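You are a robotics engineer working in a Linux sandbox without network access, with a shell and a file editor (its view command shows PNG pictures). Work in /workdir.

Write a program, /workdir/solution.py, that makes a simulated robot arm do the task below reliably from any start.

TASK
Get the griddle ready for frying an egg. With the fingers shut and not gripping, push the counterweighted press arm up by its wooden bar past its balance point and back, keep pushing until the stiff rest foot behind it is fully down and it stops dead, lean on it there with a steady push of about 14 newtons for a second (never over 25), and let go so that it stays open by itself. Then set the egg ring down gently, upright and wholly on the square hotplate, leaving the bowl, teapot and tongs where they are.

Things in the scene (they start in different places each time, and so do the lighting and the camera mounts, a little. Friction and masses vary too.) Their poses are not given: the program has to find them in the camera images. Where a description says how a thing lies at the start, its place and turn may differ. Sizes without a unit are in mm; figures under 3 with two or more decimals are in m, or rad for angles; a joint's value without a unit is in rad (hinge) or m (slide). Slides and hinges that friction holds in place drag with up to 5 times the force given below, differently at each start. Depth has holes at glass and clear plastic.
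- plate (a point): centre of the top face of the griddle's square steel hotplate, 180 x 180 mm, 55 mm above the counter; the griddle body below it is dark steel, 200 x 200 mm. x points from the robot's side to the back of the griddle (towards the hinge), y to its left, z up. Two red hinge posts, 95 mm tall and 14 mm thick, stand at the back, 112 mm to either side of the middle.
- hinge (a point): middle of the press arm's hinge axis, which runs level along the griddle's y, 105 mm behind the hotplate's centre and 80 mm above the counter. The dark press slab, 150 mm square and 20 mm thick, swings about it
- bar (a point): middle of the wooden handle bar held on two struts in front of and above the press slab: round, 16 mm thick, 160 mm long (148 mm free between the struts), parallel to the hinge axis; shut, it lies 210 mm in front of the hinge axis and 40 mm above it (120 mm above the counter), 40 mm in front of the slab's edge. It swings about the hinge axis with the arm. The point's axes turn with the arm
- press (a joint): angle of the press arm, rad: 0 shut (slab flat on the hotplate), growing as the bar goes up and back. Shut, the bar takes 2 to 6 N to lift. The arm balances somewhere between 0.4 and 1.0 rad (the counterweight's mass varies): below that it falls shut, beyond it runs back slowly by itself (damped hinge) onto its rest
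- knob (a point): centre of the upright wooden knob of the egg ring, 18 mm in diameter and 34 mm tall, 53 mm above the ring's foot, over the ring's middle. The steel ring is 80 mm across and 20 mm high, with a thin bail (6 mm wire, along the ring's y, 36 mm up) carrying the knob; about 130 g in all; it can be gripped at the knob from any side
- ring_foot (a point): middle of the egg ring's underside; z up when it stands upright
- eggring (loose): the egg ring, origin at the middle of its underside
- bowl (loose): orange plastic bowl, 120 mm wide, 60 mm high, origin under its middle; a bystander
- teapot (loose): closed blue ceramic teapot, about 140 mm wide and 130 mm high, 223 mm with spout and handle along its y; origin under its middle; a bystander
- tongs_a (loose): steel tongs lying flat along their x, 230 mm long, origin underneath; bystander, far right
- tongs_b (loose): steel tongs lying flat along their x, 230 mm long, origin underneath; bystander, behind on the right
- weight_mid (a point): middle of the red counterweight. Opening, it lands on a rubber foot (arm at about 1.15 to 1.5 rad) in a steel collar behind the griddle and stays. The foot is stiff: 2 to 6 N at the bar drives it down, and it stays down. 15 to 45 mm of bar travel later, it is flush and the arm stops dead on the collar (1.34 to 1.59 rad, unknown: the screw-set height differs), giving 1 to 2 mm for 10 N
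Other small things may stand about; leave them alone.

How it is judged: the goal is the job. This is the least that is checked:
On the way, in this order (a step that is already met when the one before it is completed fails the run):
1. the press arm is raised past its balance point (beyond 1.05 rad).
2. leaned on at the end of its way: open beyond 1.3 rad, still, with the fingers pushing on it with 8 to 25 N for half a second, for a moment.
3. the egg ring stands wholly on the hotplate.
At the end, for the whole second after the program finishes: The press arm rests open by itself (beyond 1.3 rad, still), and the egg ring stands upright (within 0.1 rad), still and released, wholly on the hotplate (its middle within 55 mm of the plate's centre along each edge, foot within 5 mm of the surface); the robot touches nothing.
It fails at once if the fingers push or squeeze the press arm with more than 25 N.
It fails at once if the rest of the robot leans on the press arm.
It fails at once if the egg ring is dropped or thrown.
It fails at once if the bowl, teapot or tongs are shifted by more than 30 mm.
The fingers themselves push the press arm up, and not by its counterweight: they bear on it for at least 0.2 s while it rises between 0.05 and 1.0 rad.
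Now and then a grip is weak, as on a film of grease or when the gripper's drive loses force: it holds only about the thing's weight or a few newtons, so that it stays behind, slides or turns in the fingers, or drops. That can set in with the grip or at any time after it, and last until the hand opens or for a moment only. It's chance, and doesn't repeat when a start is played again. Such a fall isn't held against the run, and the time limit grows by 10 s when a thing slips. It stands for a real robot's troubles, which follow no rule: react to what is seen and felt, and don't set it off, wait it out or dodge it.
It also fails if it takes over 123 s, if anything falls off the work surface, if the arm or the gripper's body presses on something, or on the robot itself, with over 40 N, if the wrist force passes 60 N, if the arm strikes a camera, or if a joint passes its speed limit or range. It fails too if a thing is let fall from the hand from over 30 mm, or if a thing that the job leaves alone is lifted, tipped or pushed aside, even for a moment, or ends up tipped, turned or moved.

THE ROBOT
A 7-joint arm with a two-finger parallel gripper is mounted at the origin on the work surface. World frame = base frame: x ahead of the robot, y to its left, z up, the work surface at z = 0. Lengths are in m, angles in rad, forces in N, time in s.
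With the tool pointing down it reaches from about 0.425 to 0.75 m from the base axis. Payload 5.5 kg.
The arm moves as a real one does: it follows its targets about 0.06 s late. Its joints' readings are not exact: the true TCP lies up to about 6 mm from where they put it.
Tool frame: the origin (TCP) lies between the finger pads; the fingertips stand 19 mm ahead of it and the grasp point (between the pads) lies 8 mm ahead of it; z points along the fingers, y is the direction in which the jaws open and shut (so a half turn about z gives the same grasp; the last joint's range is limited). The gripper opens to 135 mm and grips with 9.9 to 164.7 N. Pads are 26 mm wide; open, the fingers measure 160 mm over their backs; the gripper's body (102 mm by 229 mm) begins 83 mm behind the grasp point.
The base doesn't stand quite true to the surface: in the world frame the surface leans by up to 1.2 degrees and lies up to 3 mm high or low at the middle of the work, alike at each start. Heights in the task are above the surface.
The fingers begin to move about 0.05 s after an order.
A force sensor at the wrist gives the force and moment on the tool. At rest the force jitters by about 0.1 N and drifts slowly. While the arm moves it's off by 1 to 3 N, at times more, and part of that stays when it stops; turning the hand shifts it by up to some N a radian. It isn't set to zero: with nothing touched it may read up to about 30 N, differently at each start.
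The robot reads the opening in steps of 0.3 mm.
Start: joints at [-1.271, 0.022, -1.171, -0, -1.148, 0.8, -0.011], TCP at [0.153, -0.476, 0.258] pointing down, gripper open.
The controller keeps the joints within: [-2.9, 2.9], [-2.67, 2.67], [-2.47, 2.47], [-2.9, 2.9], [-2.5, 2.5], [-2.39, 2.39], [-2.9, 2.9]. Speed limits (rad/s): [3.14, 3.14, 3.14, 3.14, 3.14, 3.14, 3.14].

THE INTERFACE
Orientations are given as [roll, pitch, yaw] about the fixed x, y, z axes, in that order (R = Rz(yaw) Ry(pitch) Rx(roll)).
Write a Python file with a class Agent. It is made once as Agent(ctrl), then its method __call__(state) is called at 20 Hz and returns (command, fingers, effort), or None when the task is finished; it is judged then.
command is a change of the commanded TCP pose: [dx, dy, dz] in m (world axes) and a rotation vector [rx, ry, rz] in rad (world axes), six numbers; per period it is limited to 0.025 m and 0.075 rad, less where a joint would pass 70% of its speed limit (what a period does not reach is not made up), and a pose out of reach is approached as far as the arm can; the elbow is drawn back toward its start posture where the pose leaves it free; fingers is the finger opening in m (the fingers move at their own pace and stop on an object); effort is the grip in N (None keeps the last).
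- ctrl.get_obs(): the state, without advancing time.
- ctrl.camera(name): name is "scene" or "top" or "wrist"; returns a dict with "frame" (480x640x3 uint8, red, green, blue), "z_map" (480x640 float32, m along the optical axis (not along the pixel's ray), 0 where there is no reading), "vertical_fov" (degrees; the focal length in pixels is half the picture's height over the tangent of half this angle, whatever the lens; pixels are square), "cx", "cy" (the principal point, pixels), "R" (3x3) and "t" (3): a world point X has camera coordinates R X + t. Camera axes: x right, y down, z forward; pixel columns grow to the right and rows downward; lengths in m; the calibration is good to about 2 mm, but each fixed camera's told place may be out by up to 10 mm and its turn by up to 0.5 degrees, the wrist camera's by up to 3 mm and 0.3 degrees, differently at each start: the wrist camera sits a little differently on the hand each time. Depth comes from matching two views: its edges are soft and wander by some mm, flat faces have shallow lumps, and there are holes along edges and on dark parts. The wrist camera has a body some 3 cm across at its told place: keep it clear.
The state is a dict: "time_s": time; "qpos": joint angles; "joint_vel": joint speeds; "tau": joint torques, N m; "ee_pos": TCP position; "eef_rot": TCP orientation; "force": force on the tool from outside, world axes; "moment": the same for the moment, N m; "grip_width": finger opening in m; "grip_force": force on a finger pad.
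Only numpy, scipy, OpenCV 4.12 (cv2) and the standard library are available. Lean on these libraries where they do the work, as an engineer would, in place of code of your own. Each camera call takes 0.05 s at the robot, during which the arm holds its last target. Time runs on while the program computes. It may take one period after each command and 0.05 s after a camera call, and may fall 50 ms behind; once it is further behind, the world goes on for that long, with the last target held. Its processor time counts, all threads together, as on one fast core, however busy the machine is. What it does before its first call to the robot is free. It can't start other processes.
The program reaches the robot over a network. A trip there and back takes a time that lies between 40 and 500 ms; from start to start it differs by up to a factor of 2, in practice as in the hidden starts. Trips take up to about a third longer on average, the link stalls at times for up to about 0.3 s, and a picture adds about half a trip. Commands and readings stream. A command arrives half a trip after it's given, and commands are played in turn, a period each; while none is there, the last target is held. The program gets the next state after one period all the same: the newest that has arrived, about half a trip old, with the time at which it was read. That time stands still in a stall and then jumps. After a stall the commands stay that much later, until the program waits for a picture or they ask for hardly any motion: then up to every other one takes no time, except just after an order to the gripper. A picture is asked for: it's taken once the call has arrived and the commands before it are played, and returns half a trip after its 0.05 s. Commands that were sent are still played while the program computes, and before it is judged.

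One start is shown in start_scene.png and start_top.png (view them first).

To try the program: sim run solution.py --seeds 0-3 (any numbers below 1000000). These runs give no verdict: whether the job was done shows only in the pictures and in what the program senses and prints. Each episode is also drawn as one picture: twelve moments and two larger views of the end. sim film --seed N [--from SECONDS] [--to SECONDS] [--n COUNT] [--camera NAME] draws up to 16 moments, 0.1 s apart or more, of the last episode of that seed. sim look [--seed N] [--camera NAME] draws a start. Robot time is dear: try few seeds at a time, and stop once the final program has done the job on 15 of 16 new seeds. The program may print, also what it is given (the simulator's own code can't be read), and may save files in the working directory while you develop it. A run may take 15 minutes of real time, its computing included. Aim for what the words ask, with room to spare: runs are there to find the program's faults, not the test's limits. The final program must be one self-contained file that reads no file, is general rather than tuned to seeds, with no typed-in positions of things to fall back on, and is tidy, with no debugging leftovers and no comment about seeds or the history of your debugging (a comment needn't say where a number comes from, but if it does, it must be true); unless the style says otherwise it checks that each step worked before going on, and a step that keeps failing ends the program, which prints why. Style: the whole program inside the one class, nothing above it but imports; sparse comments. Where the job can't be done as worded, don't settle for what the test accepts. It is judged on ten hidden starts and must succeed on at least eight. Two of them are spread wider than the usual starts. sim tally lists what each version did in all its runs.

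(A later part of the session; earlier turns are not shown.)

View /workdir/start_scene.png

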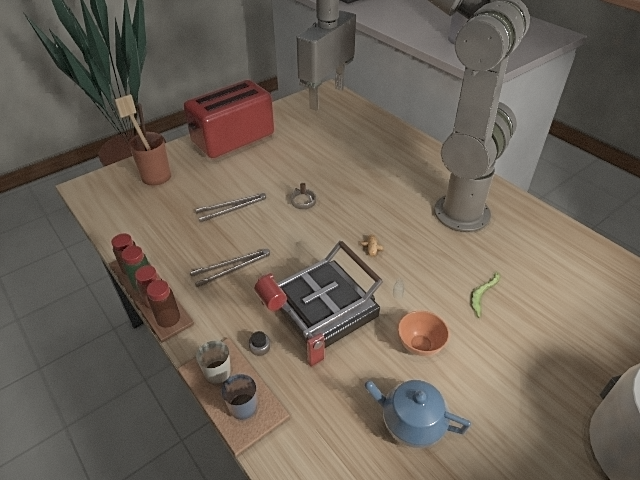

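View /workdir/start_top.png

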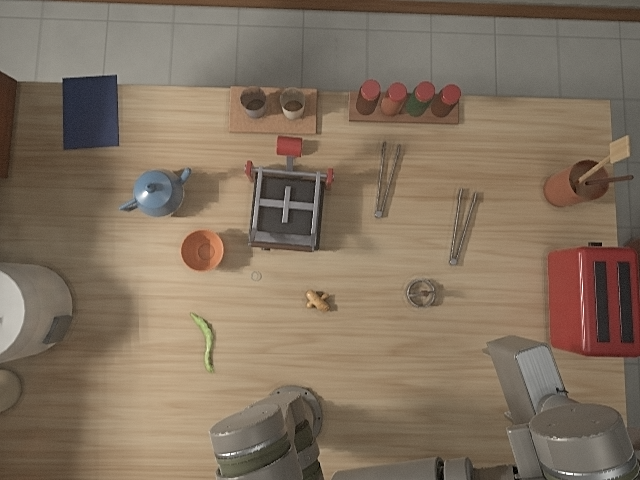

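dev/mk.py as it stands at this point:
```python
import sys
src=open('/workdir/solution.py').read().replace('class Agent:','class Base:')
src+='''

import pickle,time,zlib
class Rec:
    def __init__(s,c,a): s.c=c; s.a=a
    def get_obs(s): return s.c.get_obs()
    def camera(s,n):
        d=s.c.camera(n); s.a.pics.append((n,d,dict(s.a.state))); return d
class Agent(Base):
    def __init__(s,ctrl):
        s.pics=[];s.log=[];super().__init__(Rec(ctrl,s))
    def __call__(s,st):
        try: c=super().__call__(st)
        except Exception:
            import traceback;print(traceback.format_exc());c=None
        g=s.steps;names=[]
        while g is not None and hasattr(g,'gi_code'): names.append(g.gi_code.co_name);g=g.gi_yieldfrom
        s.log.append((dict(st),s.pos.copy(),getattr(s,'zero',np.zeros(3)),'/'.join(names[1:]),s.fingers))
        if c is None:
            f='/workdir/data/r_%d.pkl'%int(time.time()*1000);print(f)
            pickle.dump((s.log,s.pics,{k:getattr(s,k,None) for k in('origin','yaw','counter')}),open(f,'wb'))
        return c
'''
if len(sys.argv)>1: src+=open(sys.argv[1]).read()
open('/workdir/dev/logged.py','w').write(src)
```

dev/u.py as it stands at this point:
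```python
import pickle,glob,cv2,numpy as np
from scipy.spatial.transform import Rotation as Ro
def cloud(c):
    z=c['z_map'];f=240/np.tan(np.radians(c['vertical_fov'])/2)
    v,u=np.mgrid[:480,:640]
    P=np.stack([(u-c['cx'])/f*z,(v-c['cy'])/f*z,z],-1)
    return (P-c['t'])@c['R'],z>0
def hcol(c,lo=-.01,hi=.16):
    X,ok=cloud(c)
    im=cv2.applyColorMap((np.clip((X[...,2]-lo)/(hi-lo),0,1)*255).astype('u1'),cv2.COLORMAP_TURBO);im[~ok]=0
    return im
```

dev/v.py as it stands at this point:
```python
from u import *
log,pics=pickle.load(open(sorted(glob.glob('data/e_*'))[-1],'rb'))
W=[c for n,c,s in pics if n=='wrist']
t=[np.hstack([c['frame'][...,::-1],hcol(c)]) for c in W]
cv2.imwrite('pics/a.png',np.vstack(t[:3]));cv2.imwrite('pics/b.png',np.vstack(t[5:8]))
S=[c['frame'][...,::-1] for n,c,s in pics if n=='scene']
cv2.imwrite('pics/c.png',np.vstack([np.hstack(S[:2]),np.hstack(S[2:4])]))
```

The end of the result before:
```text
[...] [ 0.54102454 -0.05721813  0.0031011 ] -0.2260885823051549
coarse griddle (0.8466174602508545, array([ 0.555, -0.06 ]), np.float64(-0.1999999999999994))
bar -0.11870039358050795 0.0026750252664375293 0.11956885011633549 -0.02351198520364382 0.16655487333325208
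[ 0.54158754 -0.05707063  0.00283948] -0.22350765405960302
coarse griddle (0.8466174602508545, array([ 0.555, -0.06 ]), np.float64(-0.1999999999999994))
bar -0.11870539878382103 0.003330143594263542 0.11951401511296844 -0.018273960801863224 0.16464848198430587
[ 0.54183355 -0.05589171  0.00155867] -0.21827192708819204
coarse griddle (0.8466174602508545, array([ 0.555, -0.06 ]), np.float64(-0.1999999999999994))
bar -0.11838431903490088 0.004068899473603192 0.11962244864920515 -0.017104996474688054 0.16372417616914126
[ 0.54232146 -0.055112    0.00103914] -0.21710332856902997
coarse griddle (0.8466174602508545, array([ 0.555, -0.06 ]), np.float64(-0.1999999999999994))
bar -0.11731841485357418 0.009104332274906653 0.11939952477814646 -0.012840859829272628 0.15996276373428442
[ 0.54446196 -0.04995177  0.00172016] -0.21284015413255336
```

```bash
cd /workdir; python3 dev/mk.py; sim run dev/logged.py --seeds 0-1 | grep -v spot
```

```text
seed 0: ran (67.02 s, 0.18 s of it while the program computed)
  peaks (forces smoothed over 0.04 s; joint_speed as a share of its limit): {'wrist_N': 14.9, 'joint_speed': 0.25}
  printed:
    coarse griddle (0.8466174602508545, array([ 0.555, -0.06 ]), np.float64(-0.1999999999999994))
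    bar -0.11751993346926738 0.003283702842166357 0.11989725319692145 -0.023196616557224162 0.16444578156058648
    tilt 0.57 [ 0.5428728  -0.05667698  0.00074763] -0.2231924573314516
    angle 1.356906822486575
    lean 1.4334892042688787 14.879537085608197
    lean 1.432974916649955 14.805229690970984
    lean 1.432504078447414 14.862684223798137
    lean 1.4319996451237942 14.830157387587668
    lean 1.4315142310654443 14.834095890023518
    angle 1.4492212660407744 0.4335016712953089
    knob [0.47286402 0.23316119 0.07471924] 662 0.06904100781493466
    down -0.00040000000000045555 9.662720443234726
    /workdir/data/r_1799224828321.pkl
seed 1: ran (64.18 s, 0.17 s of it while the program computed)
  peaks (forces smoothed over 0.04 s; joint_speed as a share of its limit): {'wrist_N': 15.03, 'joint_speed': 0.23}
  printed:
    coarse griddle (0.8230803608894348, array([0.575, 0.06 ]), np.float64(0.20000000000000095))
    bar -0.10411245136790723 -0.012257677487628162 0.11953159724285888 -0.00832792015929642 0.16453036649327557
    tilt 0.65 [0.57847276 0.04730768 0.00159206] 0.1916722723582573
    angle 1.2758825444750983
    lean 1.3829689351385814 12.096791732940916
    lean 1.384081789234216 11.627846005021622
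    lean 1.3854688477787163 13.699917763798494
    lean 1.3856443134654537 13.677646532322422
    lean 1.385832801705525 15.318621882456586
    angle 1.3943264495818375 0.6856005369150335
    knob [ 0.39704869 -0.3036793   0.07081964] 685 0.06921621555131106
    down 0.0004999999999994592 8.16926608500506
    /workdir/data/r_1799224826124.pkl
seed 0 drawn, picture: /workdir/pics/film_7_0.png
seed 1 drawn, picture: /workdir/pics/film_7_1.png
2 run
```

View /workdir/pics/film_7_0.png

```bash
cd /workdir; cat > dev/plot.py <<'E'
from u import *
import sys
def plot(log,t0=0,t1=999):
    t=np.array([l[0]['time_s'] for l in log]);k=(t>=t0)&(t<=t1);log=[l for l,x in zip(log,k) if x];t=t[k]
    F=np.array([l[0]['force']-l[2] for l in log]);E=np.array([l[1]-l[0]['ee_pos'] for l in log])*1e3
    im=np.full((600,1600,3),255,'u1');X=((t-t[0])/(t[-1]-t[0])*1560+30).astype(int)
    for y0,S,sc,g in((280,np.c_[F,np.linalg.norm(F,axis=1)],13,5),(480,E,25,1)):
        for v in range(-4,5):
            y=y0-v*g*sc
            if (y0==280 and y<360) or (y0==480 and y>370):cv2.line(im,(0,y),(1600,y),(215,)*3);cv2.putText(im,str(v*g),(0,y),0,.4,0)
        for j,c in zip(range(S.shape[1]),((0,0,255),(0,160,0),(255,0,0),(0,0,0))):
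            cv2.polylines(im,[np.c_[X,y0-np.clip(S[:,j],-4.5*g,5*g)*sc].astype('i4')],0,c)
    for s in np.arange(np.ceil(t[0]),t[-1],1 if t[-1]-t[0]<40 else 5):cv2.putText(im,'%d'%s,(int((s-t[0])/(t[-1]-t[0])*1560+30),595),0,.4,0)
    return im
if __name__=='__main__':
    cv2.imwrite('pics/a.png',np.vstack([plot(pickle.load(open(f,'rb'))[0],float(sys.argv[1]),float(sys.argv[2])) for f in sys.argv[3:]]))
E
python3 dev/plot.py 10 46 data/r_1799224828321.pkl data/r_1799224826124.pkl
cat > dev/w.py <<'E'
from u import *
import sys
log,pics,_=pickle.load(open(sys.argv[1],'rb'))
W=[c for n,c,s in pics if n=='wrist'][int(sys.argv[2]):]
t=[np.hstack([c['frame'][...,::-1],hcol(c,-.01,.18)]) for c in W]
if len(t)%2:t.append(t[0]*0)
cv2.imwrite('pics/b.png',cv2.resize(np.vstack([np.hstack(t[i:i+2]) for i in range(0,len(t),2)]),None,fx=.75,fy=.75,interpolation=cv2.INTER_AREA))
E
python3 dev/w.py data/r_1799224828321.pkl 1
```

View /workdir/pics/a.png

View /workdir/pics/b.png

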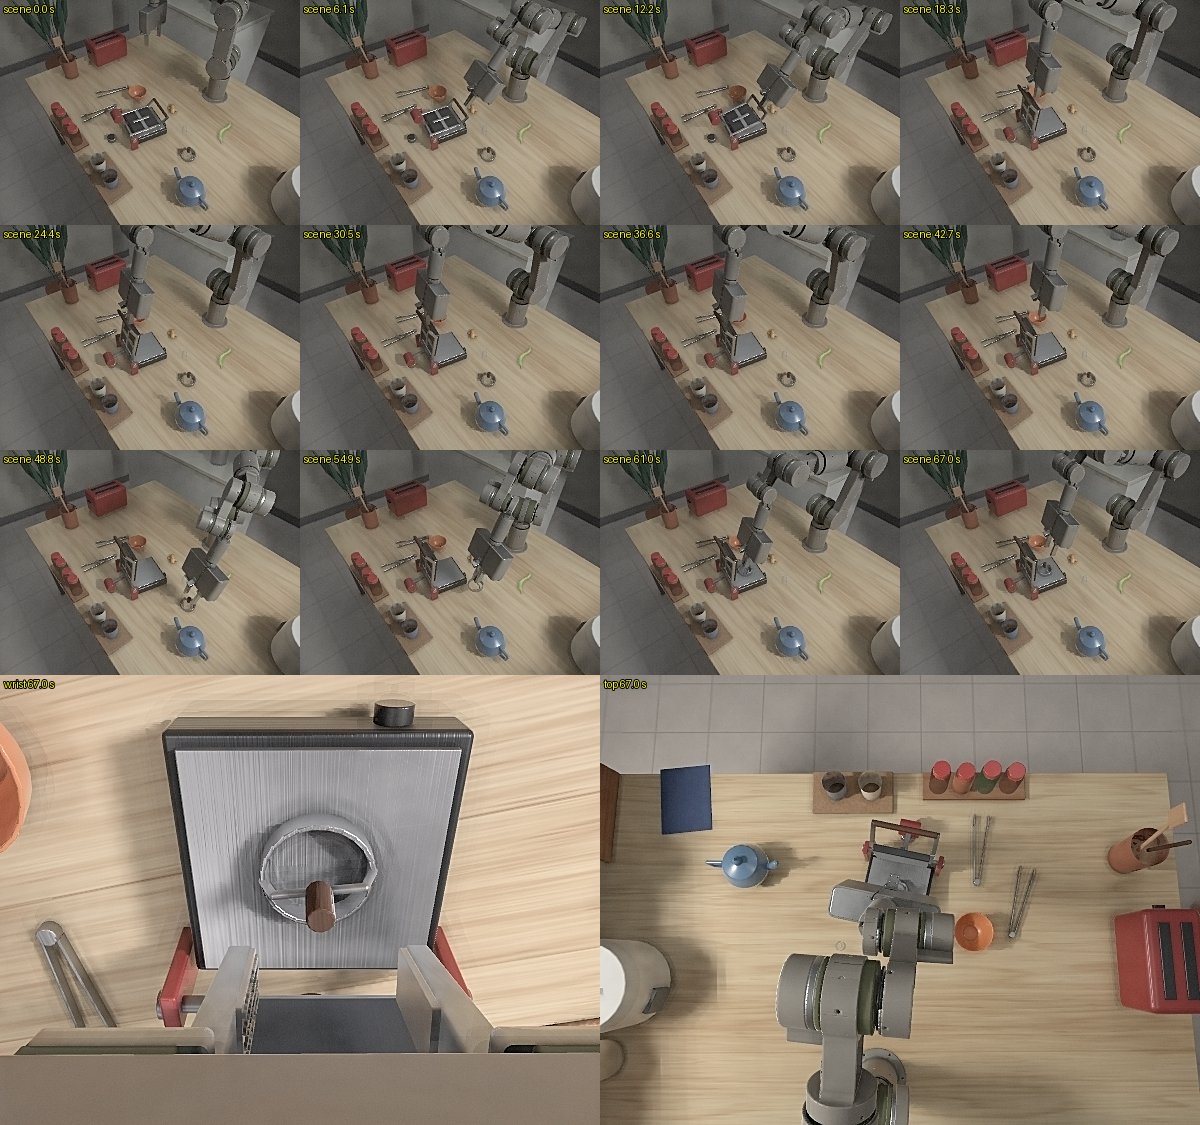

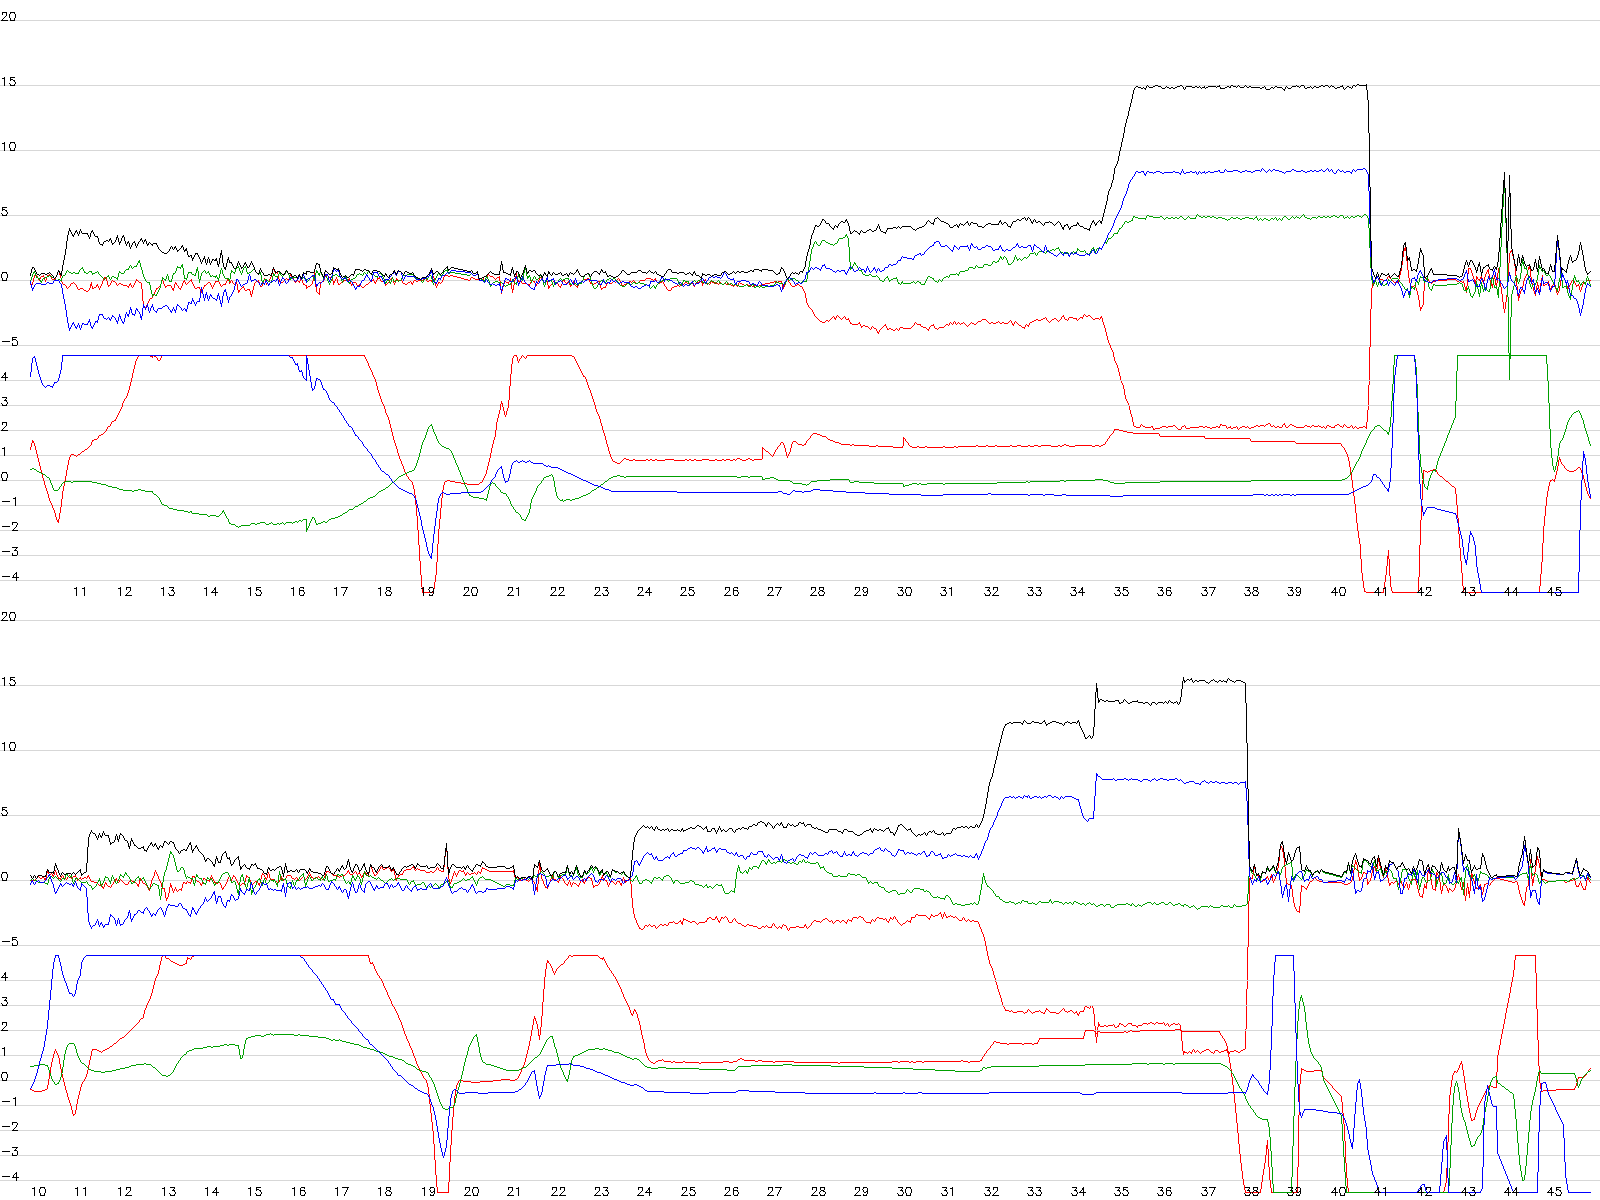

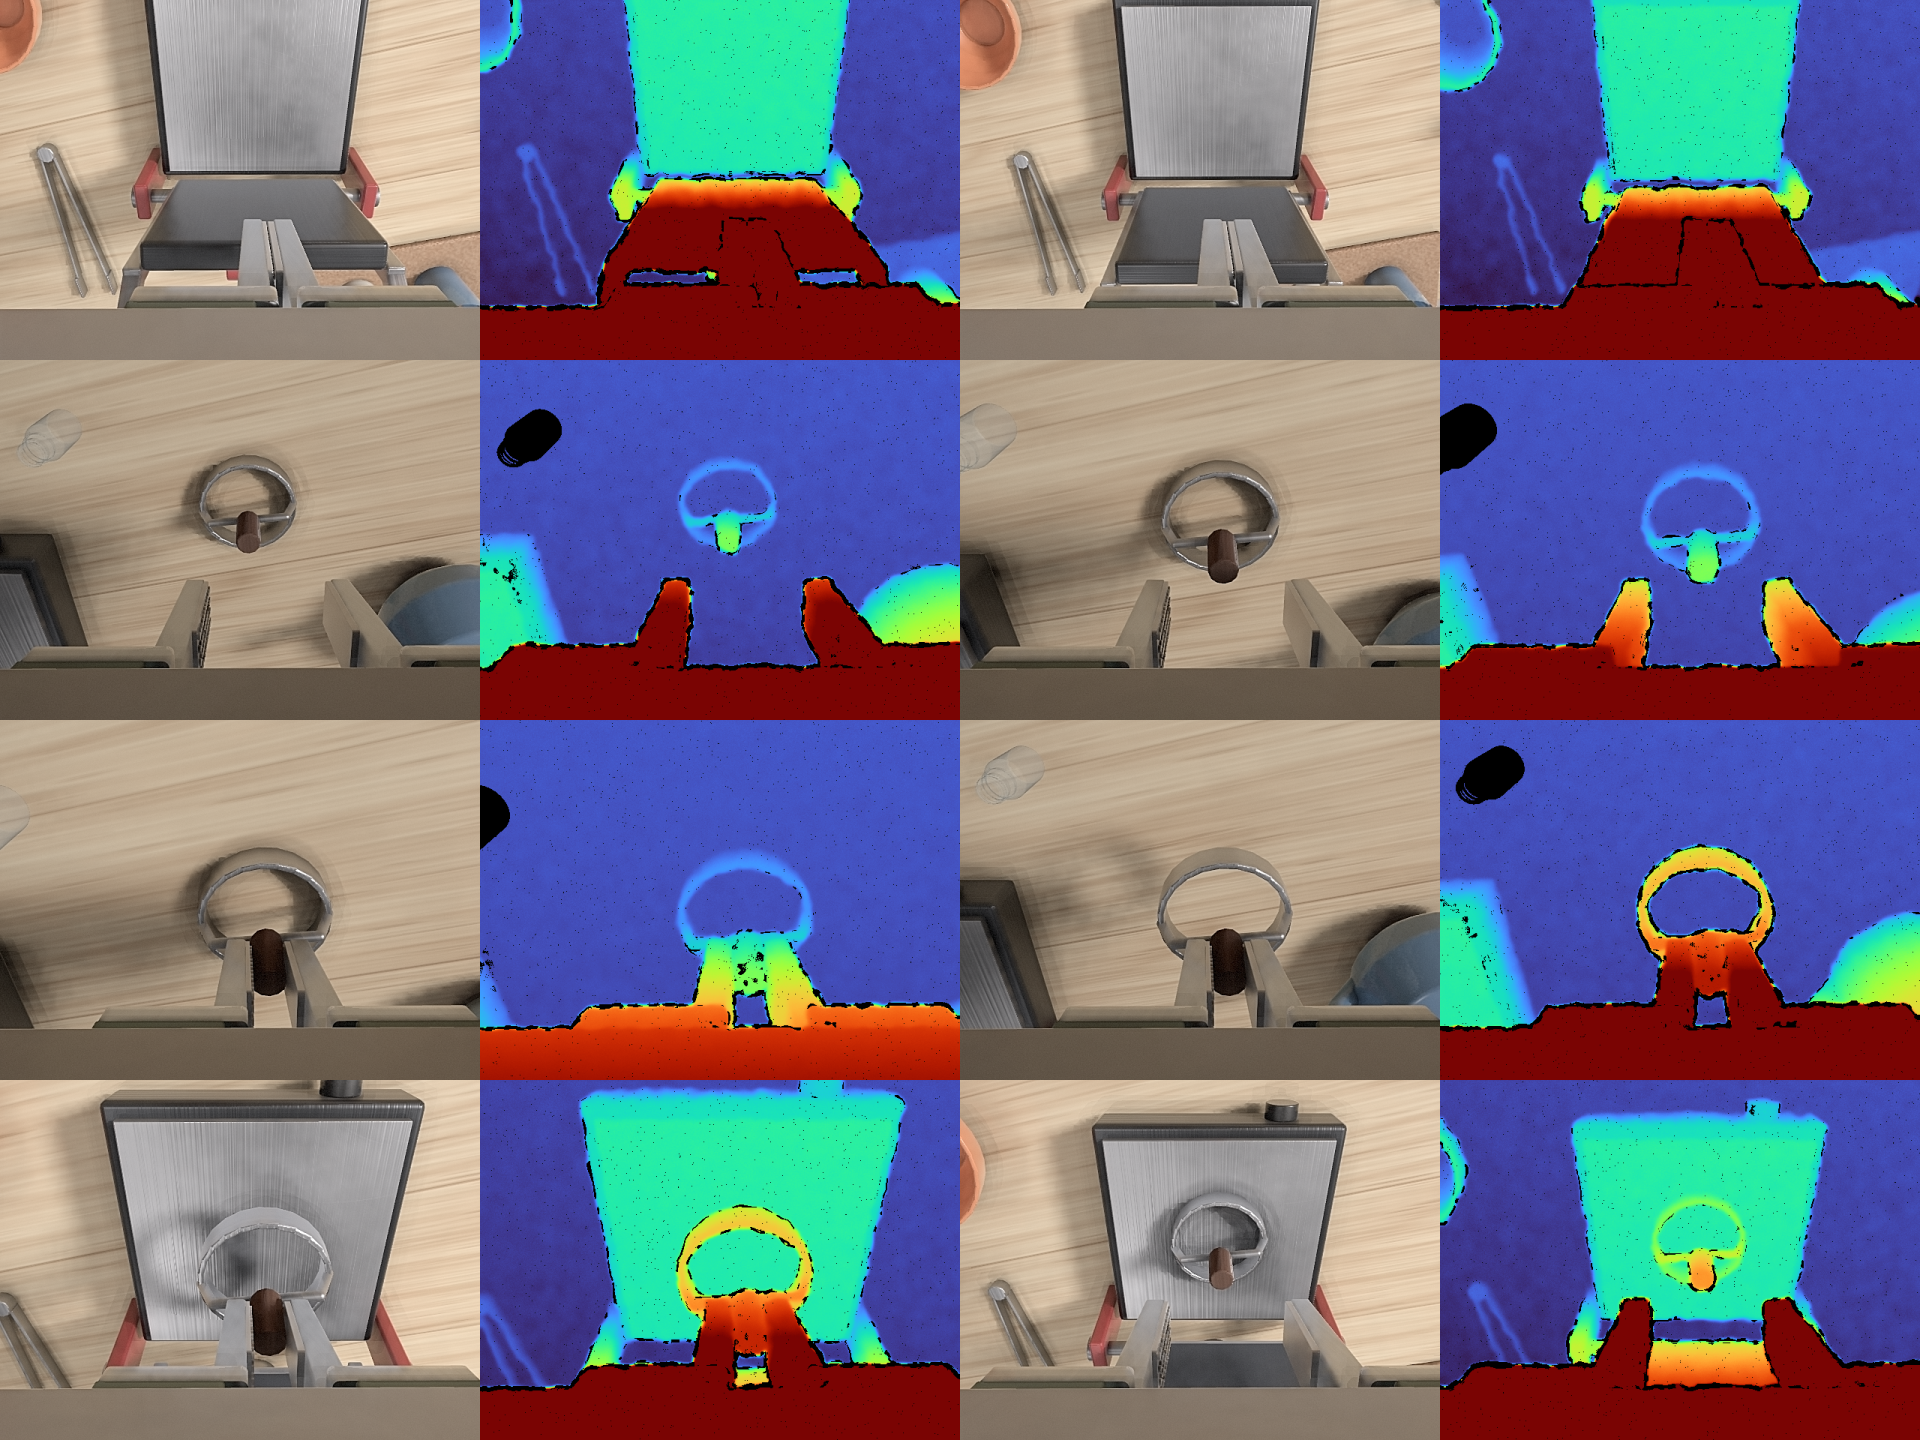

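```bash
cd /workdir; cat > dev/t.py <<'E'
from u import *
log,pics,g=pickle.load(open('data/r_1799224828321.pkl','rb'))
for s,p,z,n,f in log:
    if 43.4<s['time_s']<44.3: print(round(s['time_s'],2),s['ee_pos'].round(3),(s['force']-z).round(1),n)
last=None
for s,p,z,n,f in log:
    if 51<s['time_s']<54 or s['time_s']>63: print(round(s['time_s'],2),round(s['grip_width'],4),round(s['grip_force'],1),f,(s['force']-z).round(1),n)
for n,c,s in pics[-6:]:
    X,ok=cloud(c);rgb=c['frame'].astype(float)
    print(np.median(rgb[ok&(X[...,2]<.02)],0))
c=pics[-6][1];print(c['frame'][200:260:6,330])
E
python3 dev/t.py
```

```text
43.44 [ 0.544 -0.034  0.305] [-0.  -1.2 -0.5] fetch/glide
43.48 [ 0.542 -0.028  0.305] [ 0.3 -0.2  0.1] fetch/glide
43.53 [ 0.539 -0.02   0.304] [-0.3 -0.9 -0. ] fetch/glide
43.59 [ 0.536 -0.009  0.303] [ 0.3 -0.6 -0.8] fetch/glide
43.64 [0.533 0.    0.302] [ 0.8 -0.9  0.2] fetch/glide
43.68 [0.53  0.008 0.302] [ 0.1 -0.9  0. ] fetch/glide
43.73 [0.527 0.019 0.301] [-0.6  0.3  0.3] fetch/glide
43.78 [0.523 0.029 0.3  ] [ 0.3 -0.6  0.8] fetch/glide
43.84 [0.519 0.042 0.299] [-0.6 -0.5  0. ] fetch/glide
43.88 [0.517 0.05  0.298] [ 0.9 -1.3  0.1] fetch/glide
43.88 [0.517 0.05  0.298] [ 0.9 -1.3  0.1] fetch/glide
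43.88 [0.517 0.05  0.298] [ 0.9 -1.3  0.1] fetch/glide
44.02 [0.506 0.084 0.295] [-2.5  7.9 -0.7] fetch/glide
44.08 [0.505 0.087 0.295] [-0.9  0.9 -0.5] fetch/glide
44.14 [0.505 0.088 0.295] [ 2.  -7.8  0.6] fetch/glide
44.19 [0.502 0.096 0.294] [ 2.2 -1.3 -0.1] fetch/glide
44.24 [0.498 0.108 0.293] [ 1.4 -0.3 -0.3] fetch/glide
44.29 [0.495 0.119 0.292] [-0.1  0.4 -0.6] fetch/glide
51.02 0.0175 25.0 0.0 [-1.3 -2.   7.3] fetch/wait
51.07 0.0175 25.0 0.0 [-1.3 -2.   7.3] fetch/wait
51.12 0.0175 25.0 0.0 [-1.2 -2.3  7.5] fetch/move/glide
51.56 0.0175 25.0 0.0 [0.5 0.1 0.4] fetch/move/glide
51.61 0.0175 25.0 0.0 [0.5 0.  0.2] fetch/move/glide
51.66 0.0175 25.0 0.0 [ 0.3  0.  -0.5] fetch/move/glide
51.7 0.0175 25.0 0.0 [ 0.1 -0.1 -0.5] fetch/move/glide
51.76 0.0175 25.0 0.0 [-0.1 -0.2 -1.4] fetch/move/glide
51.81 0.0175 25.0 0.0 [ 1.   0.3 -1.7] fetch/move/glide
51.85 0.0175 25.0 0.0 [-0.2 -0.5 -1.8] fetch/move/glide
51.9 0.0175 25.0 0.0 [-0.5 -0.2 -2.1] fetch/move/glide
51.96 0.0175 25.0 0.0 [-1.  -0.4 -3.6] fetch/move/glide
52.01 0.0175 25.0 0.0 [ 0.3 -0.8 -2.1] fetch/move/glide
52.06 0.0175 25.0 0.0 [-0.4  0.2 -2.1] fetch/move/glide
52.09 0.0175 25.0 0.0 [-0.5 -0.1 -2.2] fetch/move/glide
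52.15 0.0175 25.0 0.0 [ 0.  -0.2 -1.8] fetch/move/glide
52.21 0.0175 25.0 0.0 [ 0.1  0.2 -1.9] fetch/move/glide
52.26 0.0175 25.0 0.0 [ 0.  -0.2 -1.8] fetch/move/glide
52.31 0.0175 25.0 0.0 [-0.4 -0.5 -1.6] fetch/move/glide
52.34 0.0175 25.0 0.0 [-0.6  0.1 -1.7] fetch/move/glide
52.41 0.0175 25.0 0.0 [-0.2 -0.6 -1. ] fetch/move/glide
52.46 0.0175 25.0 0.0 [-0.3 -0.5 -0.5] fetch/move/glide
52.5 0.0175 25.0 0.0 [ 0.4 -1.3 -1.3] fetch/move/glide
52.56 0.0175 25.0 0.0 [ 0.4 -0.8 -1.3] fetch/move/glide
52.61 0.0175 25.0 0.0 [ 0.  -0.3 -1.2] fetch/move/glide
52.65 0.0175 25.0 0.0 [ 0.3  0.1 -1.4] fetch/move/glide
52.71 0.0175 25.0 0.0 [ 0.3  0.1 -1.5] fetch/move/glide
52.76 0.0175 25.0 0.0 [ 0.2  0.2 -1.5] fetch/move/glide
52.81 0.0175 25.0 0.0 [ 0.1 -0.3 -1.4] fetch/move/glide
52.86 0.0175 25.0 0.0 [ 0.3 -0.2 -1.1] fetch/move/settle
52.9 0.0175 25.0 0.0 [-0.  -0.6 -1.2] fetch/move/settle
52.95 0.0175 25.0 0.0 [ 0.2 -0.4 -1.3] fetch/move/settle
53.0 0.0175 25.0 0.0 [-0.1  0.  -0.9] fetch/move/settle
53.06 0.0175 25.0 0.0 [-0.1 -0.1 -1. ] fetch/move/settle
53.09 0.0175 25.0 0.0 [-0.4  0.1 -1.4] fetch/move/settle
53.16 0.0175 25.0 0.0 [-0.3 -0.  -1.3] fetch/move/settle
53.19 0.0175 25.0 0.0 [-0.3 -0.1 -1.5] fetch/move/glide
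53.6 0.0175 25.0 0.0 [-0.2  0.1 -1.4] fetch/move/glide
53.64 0.0175 25.0 0.0 [-0.3 -0.1 -1.5] fetch/move/glide
53.71 0.0175 25.0 0.0 [-0.4  0.  -1.4] fetch/move/glide
53.76 0.0175 25.0 0.0 [-0.2  0.1 -1.5] fetch/move/glide
53.8 0.0175 25.0 0.0 [-0.2  0.1 -1.4] fetch/move/glide
53.85 0.0175 25.0 0.0 [ 0.1 -0.1 -1.4] fetch/move/glide
53.9 0.0175 25.0 0.0 [-0.6 -0.3 -1.9] fetch/move/glide
53.96 0.0175 25.0 0.0 [-0.4  0.3 -1.8] fetch/move/glide
63.01 0.0268 0.0 0.06 [-0.5 -0.1  1. ] fetch/wait
63.05 0.0343 0.0 0.06 [-0.5 -0.2  1.9] fetch/wait
63.11 0.0458 0.0 0.06 [-0.2 -0.4  1.7] fetch/wait
63.16 0.0545 0.0 0.06 [-0.2 -0.4  2. ] fetch/wait
63.21 0.0581 0.0 0.06 [-1.  -0.2  1. ] fetch/wait
63.25 0.0593 0.0 0.06 [-0.5 -0.2  1.1] fetch/wait
63.31 0.0599 0.0 0.06 [-0.2 -0.3  1.2] fetch/wait
63.35 0.0599 0.0 0.06 [ 0.  -0.2  1.5] fetch/wait
63.41 0.0599 0.0 0.06 [ 0.  -0.1  1.6] fetch/wait
63.46 0.0599 0.0 0.06 [-0.  -0.1  1.7] fetch/wait
63.51 0.0599 0.0 0.06 [-0.1 -0.3  1.5] fetch/wait
63.56 0.0599 0.0 0.06 [-0.2 -0.2  1.7] fetch/wait
63.61 0.0599 0.0 0.06 [-0.1 -0.3  1.5] fetch/wait
63.66 0.0599 0.0 0.06 [-0.1 -0.2  1.6] fetch/wait
63.71 0.0599 0.0 0.06 [-0.  -0.2  1.6] fetch/wait
63.76 0.0599 0.0 0.06 [-0.1 -0.3  1.5] fetch/wait
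63.8 0.0599 0.0 0.06 [-0.1 -0.2  1.5] fetch/wait
63.86 0.0599 0.0 0.06 [-0.1 -0.4  1.5] fetch/wait
63.9 0.0599 0.0 0.06 [-0.  -0.2  1.5] fetch/wait
63.96 0.0599 0.0 0.06 [-0.1 -0.3  1.5] fetch/wait
64.01 0.0599 0.0 0.06 [-0.1 -0.2  1.5] fetch/wait
64.06 0.0599 0.0 0.06 [-0.1 -0.3  1.6] fetch/wait
64.11 0.0599 0.0 0.06 [-0.2 -0.3  1.6] fetch/wait
64.15 0.0599 0.0 0.06 [-0.3 -0.3  1.7] fetch/move/glide
64.21 0.0599 0.0 0.06 [-0.3 -0.3  1.5] fetch/move/glide
64.26 0.0599 0.0 0.06 [-0.3 -0.4  1.5] fetch/move/glide
64.31 0.0599 0.0 0.06 [-0.3 -0.4  1.7] fetch/move/glide
64.34 0.0599 0.0 0.06 [-0.3 -0.3  1.6] fetch/move/glide
64.4 0.0599 0.0 0.06 [-0.2 -0.3  1.5] fetch/move/glide
64.46 0.0599 0.0 0.06 [ 0.  -0.4  1.7] fetch/move/glide
64.51 0.0599 0.0 0.06 [ 0.8 -0.4 -1.5] fetch/move/glide
64.56 0.0599 0.0 0.06 [-0.4  0.3 -0.6] fetch/move/glide
64.61 0.0599 0.0 0.06 [-0.5 -0.2 -0.2] fetch/move/glide
64.66 0.0599 0.0 0.06 [-0.5 -0.2  1.1] fetch/move/glide
64.71 0.0599 0.0 0.06 [ 1.1 -0.   1.2] fetch/move/glide
64.76 0.0599 0.0 0.06 [-0.1 -0.5  2.5] fetch/move/glide
64.81 0.0599 0.0 0.06 [-0.1 -0.9  2.7] fetch/move/settle
64.86 0.0599 0.0 0.06 [-0.1 -0.2  2.7] fetch/move/settle
64.9 0.0599 0.0 0.06 [-0.3 -0.3  2. ] fetch/move/settle
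64.96 0.0599 0.0 0.06 [-0.4 -0.7  3.2] fetch/move/settle
65.01 0.0599 0.0 0.06 [-1.1 -0.4  3.2] fetch/move/settle
65.04 0.0599 0.0 0.06 [-0.7 -0.4  3. ] fetch/move/settle
65.11 0.0599 0.0 0.06 [ 0.1 -0.5  1.8] fetch/move/settle
65.14 0.0599 0.0 0.06 [-0.1 -0.2  1.3] fetch/move/settle
65.2 0.0599 0.0 0.06 [ 0.1 -0.4  1.6] fetch/move/settle
65.26 0.0599 0.0 0.06 [-0.1 -0.3  1.4] 
[179. 159. 135.]
[182. 162. 137.]
[188. 168. 143.]
[185. 164. 139.]
[210. 187. 160.]
[213. 190. 162.]
[[154 137 121]
 [ 77  58  51]
 [ 73  54  46]
 [ 67  48  40]
 [ 66  47  40]
 [ 71  51  42]
 [ 84  63  55]
 [ 88  68  60]
 [ 90  70  61]
 [ 86  66  57]]
```

```bash
cd /workdir; cat > dev/t.py <<'E'
from u import *
for f_ in('data/r_1799224828321.pkl','data/r_1799224826124.pkl'):
  log,pics,g=pickle.load(open(f_,'rb'))
  i=[i for i in range(1,len(log)) if log[i][4]==0 and log[i-1][4]==.06][0]
  for s,p,z,n,f in log[i-8:i+22]:
    print(round(s['time_s'],2),s['ee_pos'].round(4),round(s['grip_width'],4),round(s['grip_force'],1),f,(s['force']-z).round(1),n)
  c=pics[-4][1];c2=pics[-3][1]
  cv2.imwrite('pics/%s.png'%f_[-5],cv2.resize(np.hstack([x['frame'][150:400,230:480,::-1] for x in(c,c2)]),None,fx=3,fy=3,interpolation=cv2.INTER_CUBIC))
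cv2.imwrite('pics/a.png',np.vstack([cv2.imread('pics/1.png'),cv2.imread('pics/4.png')]))
E
python3 dev/t.py
```

View /workdir/pics/a.png

```text
49.23 [0.4699 0.234  0.0738] 0.0599 0.0 0.06 [-0.3  0.4 -0. ] fetch/move/settle
49.28 [0.4702 0.2337 0.074 ] 0.0599 0.0 0.06 [ 0.  -0.2 -0.1] fetch/move/settle
49.33 [0.4704 0.2335 0.074 ] 0.0599 0.0 0.06 [ 0.2  0.  -0. ] fetch/move/settle
49.38 [0.4705 0.2335 0.0741] 0.0599 0.0 0.06 [ 0.2 -0.2 -0.1] fetch/move/settle
49.42 [0.4706 0.2335 0.0741] 0.0599 0.0 0.06 [-0.  -0.3 -0.2] fetch/move/settle
49.48 [0.4707 0.2335 0.0742] 0.0599 0.0 0.06 [ 0.1 -0.2 -0.1] fetch/move/settle
49.53 [0.4708 0.2335 0.0742] 0.0599 0.0 0.06 [-0.1 -0.3 -0.2] fetch/move/settle
49.58 [0.4709 0.2335 0.0742] 0.0599 0.0 0.06 [-0.1 -0.1 -0.2] fetch/move/settle
49.63 [0.471  0.2336 0.0743] 0.0599 0.0 0.0 [ 0.1 -0.3 -0.6] fetch/wait
49.68 [0.471  0.2336 0.0743] 0.0599 0.0 0.0 [-0.  -0.1 -0.4] fetch/wait
49.73 [0.4711 0.2336 0.0743] 0.0599 0.0 0.0 [ 0.1 -0.  -0.2] fetch/wait
49.77 [0.4711 0.2337 0.0743] 0.0599 0.0 0.0 [ 0.1 -0.2 -0.4] fetch/wait
49.83 [0.4712 0.2337 0.0744] 0.0599 0.0 0.0 [ 0.1 -0.3 -0.3] fetch/wait
49.88 [0.4712 0.2337 0.0742] 0.0599 0.0 0.0 [ 0.  -0.5 -0.2] fetch/wait
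49.92 [0.471  0.2335 0.074 ] 0.0566 0.0 0.0 [ 0.2 -0.2 -0.2] fetch/wait
49.98 [0.4709 0.2335 0.0738] 0.0491 0.0 0.0 [-0.1 -0.6 -0.1] fetch/wait
50.03 [0.471  0.2335 0.0738] 0.0382 0.0 0.0 [-0.  -0.4 -0. ] fetch/wait
50.08 [0.471  0.2335 0.0738] 0.0298 0.0 0.0 [ 0.2 -0.4 -0.4] fetch/wait
50.13 [0.471  0.2335 0.0738] 0.0184 0.9 0.0 [-0.1 -3.1  1.6] fetch/wait
50.18 [0.471  0.2336 0.0738] 0.0175 25.0 0.0 [ 0.3 -0.5 -1. ] fetch/wait
50.23 [0.471  0.2336 0.0738] 0.0175 25.0 0.0 [-0.1 -0.2 -0.9] fetch/wait
50.28 [0.471  0.2336 0.0738] 0.0175 25.0 0.0 [ 0.2 -0.3 -1.1] fetch/wait
50.33 [0.471  0.2336 0.0738] 0.0175 25.0 0.0 [-0.  -0.2 -0.9] fetch/wait
50.38 [0.4711 0.2336 0.0738] 0.0175 25.0 0.0 [-0.4 -0.8 -1.1] fetch/wait
50.42 [0.4713 0.2338 0.0739] 0.0175 25.0 0.0 [-0.1 -0.2 -1.7] fetch/wait
50.48 [0.4714 0.2339 0.0739] 0.0175 25.0 0.0 [-0.1 -0.1 -1.7] fetch/wait
50.53 [0.4715 0.234  0.074 ] 0.0175 25.0 0.0 [-0.2 -0.1 -1.9] fetch/wait
50.58 [0.4715 0.234  0.074 ] 0.0175 25.0 0.0 [-0.1 -0.2 -1.6] fetch/wait
50.63 [0.4715 0.234  0.074 ] 0.0175 25.0 0.0 [ 0.4  0.2 -1.7] fetch/wait
50.68 [0.4711 0.2336 0.0739] 0.0175 25.0 0.0 [-0.2  0.2 -1.5] fetch/wait
46.09 [ 0.394  -0.3047  0.0809] 0.0599 0.0 0.06 [-0.5  1.3  0.1] fetch/move/glide
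46.15 [ 0.3939 -0.3048  0.0771] 0.0599 0.0 0.06 [-0.1  0.6 -0.3] fetch/move/settle
46.19 [ 0.3938 -0.3048  0.0747] 0.0599 0.0 0.06 [-0.3  0.  -0.6] fetch/move/settle
46.24 [ 0.3937 -0.3049  0.0724] 0.0599 0.0 0.06 [-0.3  0.6 -0. ] fetch/move/settle
46.29 [ 0.3937 -0.305   0.0708] 0.0599 0.0 0.06 [-0.3  0.7  0.1] fetch/move/settle
46.34 [ 0.3936 -0.305   0.0699] 0.0599 0.0 0.06 [-0.2  0.3 -0.2] fetch/move/settle
46.4 [ 0.3936 -0.3051  0.0698] 0.0599 0.0 0.06 [-0.   0.4  0.6] fetch/move/settle
46.44 [ 0.3937 -0.3051  0.0698] 0.0599 0.0 0.06 [-0.2  0.4  0.3] fetch/move/settle
46.49 [ 0.3937 -0.3051  0.0698] 0.0599 0.0 0.0 [-0.3  0.3  0.6] fetch/wait
46.55 [ 0.3937 -0.3052  0.0698] 0.0599 0.0 0.0 [-0.   0.1  0.6] fetch/wait
46.59 [ 0.3937 -0.3052  0.0698] 0.0599 0.0 0.0 [-0.2  0.2  0.3] fetch/wait
46.64 [ 0.3938 -0.3053  0.0698] 0.0599 0.0 0.0 [-0.2 -0.1  0.2] fetch/wait
46.69 [ 0.3939 -0.3053  0.0699] 0.0599 0.0 0.0 [-0.2  0.1  0.1] fetch/wait
46.74 [ 0.3943 -0.305   0.07  ] 0.0587 0.0 0.0 [0.1 0.1 0.3] fetch/wait
46.8 [ 0.3947 -0.3048  0.0701] 0.0506 0.0 0.0 [0.3 0.3 0.4] fetch/wait
46.84 [ 0.3949 -0.3048  0.0702] 0.043 0.0 0.0 [0.2 0.4 0.2] fetch/wait
46.89 [ 0.3949 -0.3048  0.0702] 0.0331 0.0 0.0 [0.1 0.3 0.3] fetch/wait
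46.94 [ 0.395  -0.3049  0.0702] 0.0232 0.0 0.0 [-0.2  0.5  0.4] fetch/wait
46.99 [ 0.395  -0.3049  0.0702] 0.0175 25.0 0.0 [-0.5 -0.4  2.7] fetch/wait
47.04 [ 0.3951 -0.3049  0.0702] 0.0175 25.0 0.0 [-0.6 -0.3  2.8] fetch/wait
47.09 [ 0.3951 -0.3048  0.0702] 0.0175 25.0 0.0 [-0.4 -0.4  2.8] fetch/wait
47.15 [ 0.3951 -0.3049  0.0702] 0.0175 25.0 0.0 [-0.5 -0.5  2.7] fetch/wait
47.19 [ 0.3951 -0.3049  0.0702] 0.0175 25.0 0.0 [-0.8  0.1  2.8] fetch/wait
47.24 [ 0.3951 -0.305   0.0702] 0.0175 25.0 0.0 [-0.7 -0.3  3.7] fetch/wait
47.29 [ 0.3952 -0.3051  0.0701] 0.0175 25.0 0.0 [-2.   0.7  6.2] fetch/wait
47.34 [ 0.3952 -0.3051  0.0701] 0.0175 25.0 0.0 [-1.9  0.6  6.6] fetch/wait
47.39 [ 0.3952 -0.3051  0.0701] 0.0175 25.0 0.0 [-2.1  0.6  6.7] fetch/wait
47.44 [ 0.3952 -0.305   0.0701] 0.0175 25.0 0.0 [-2.1  0.6  7. ] fetch/wait
47.5 [ 0.3952 -0.3051  0.0701] 0.0175 25.1 0.0 [-2.   0.5  7.3] fetch/wait
47.54 [ 0.3952 -0.3051  0.0701] 0.0175 25.1 0.0 [-2.2  0.6  7.5] fetch/wait
```

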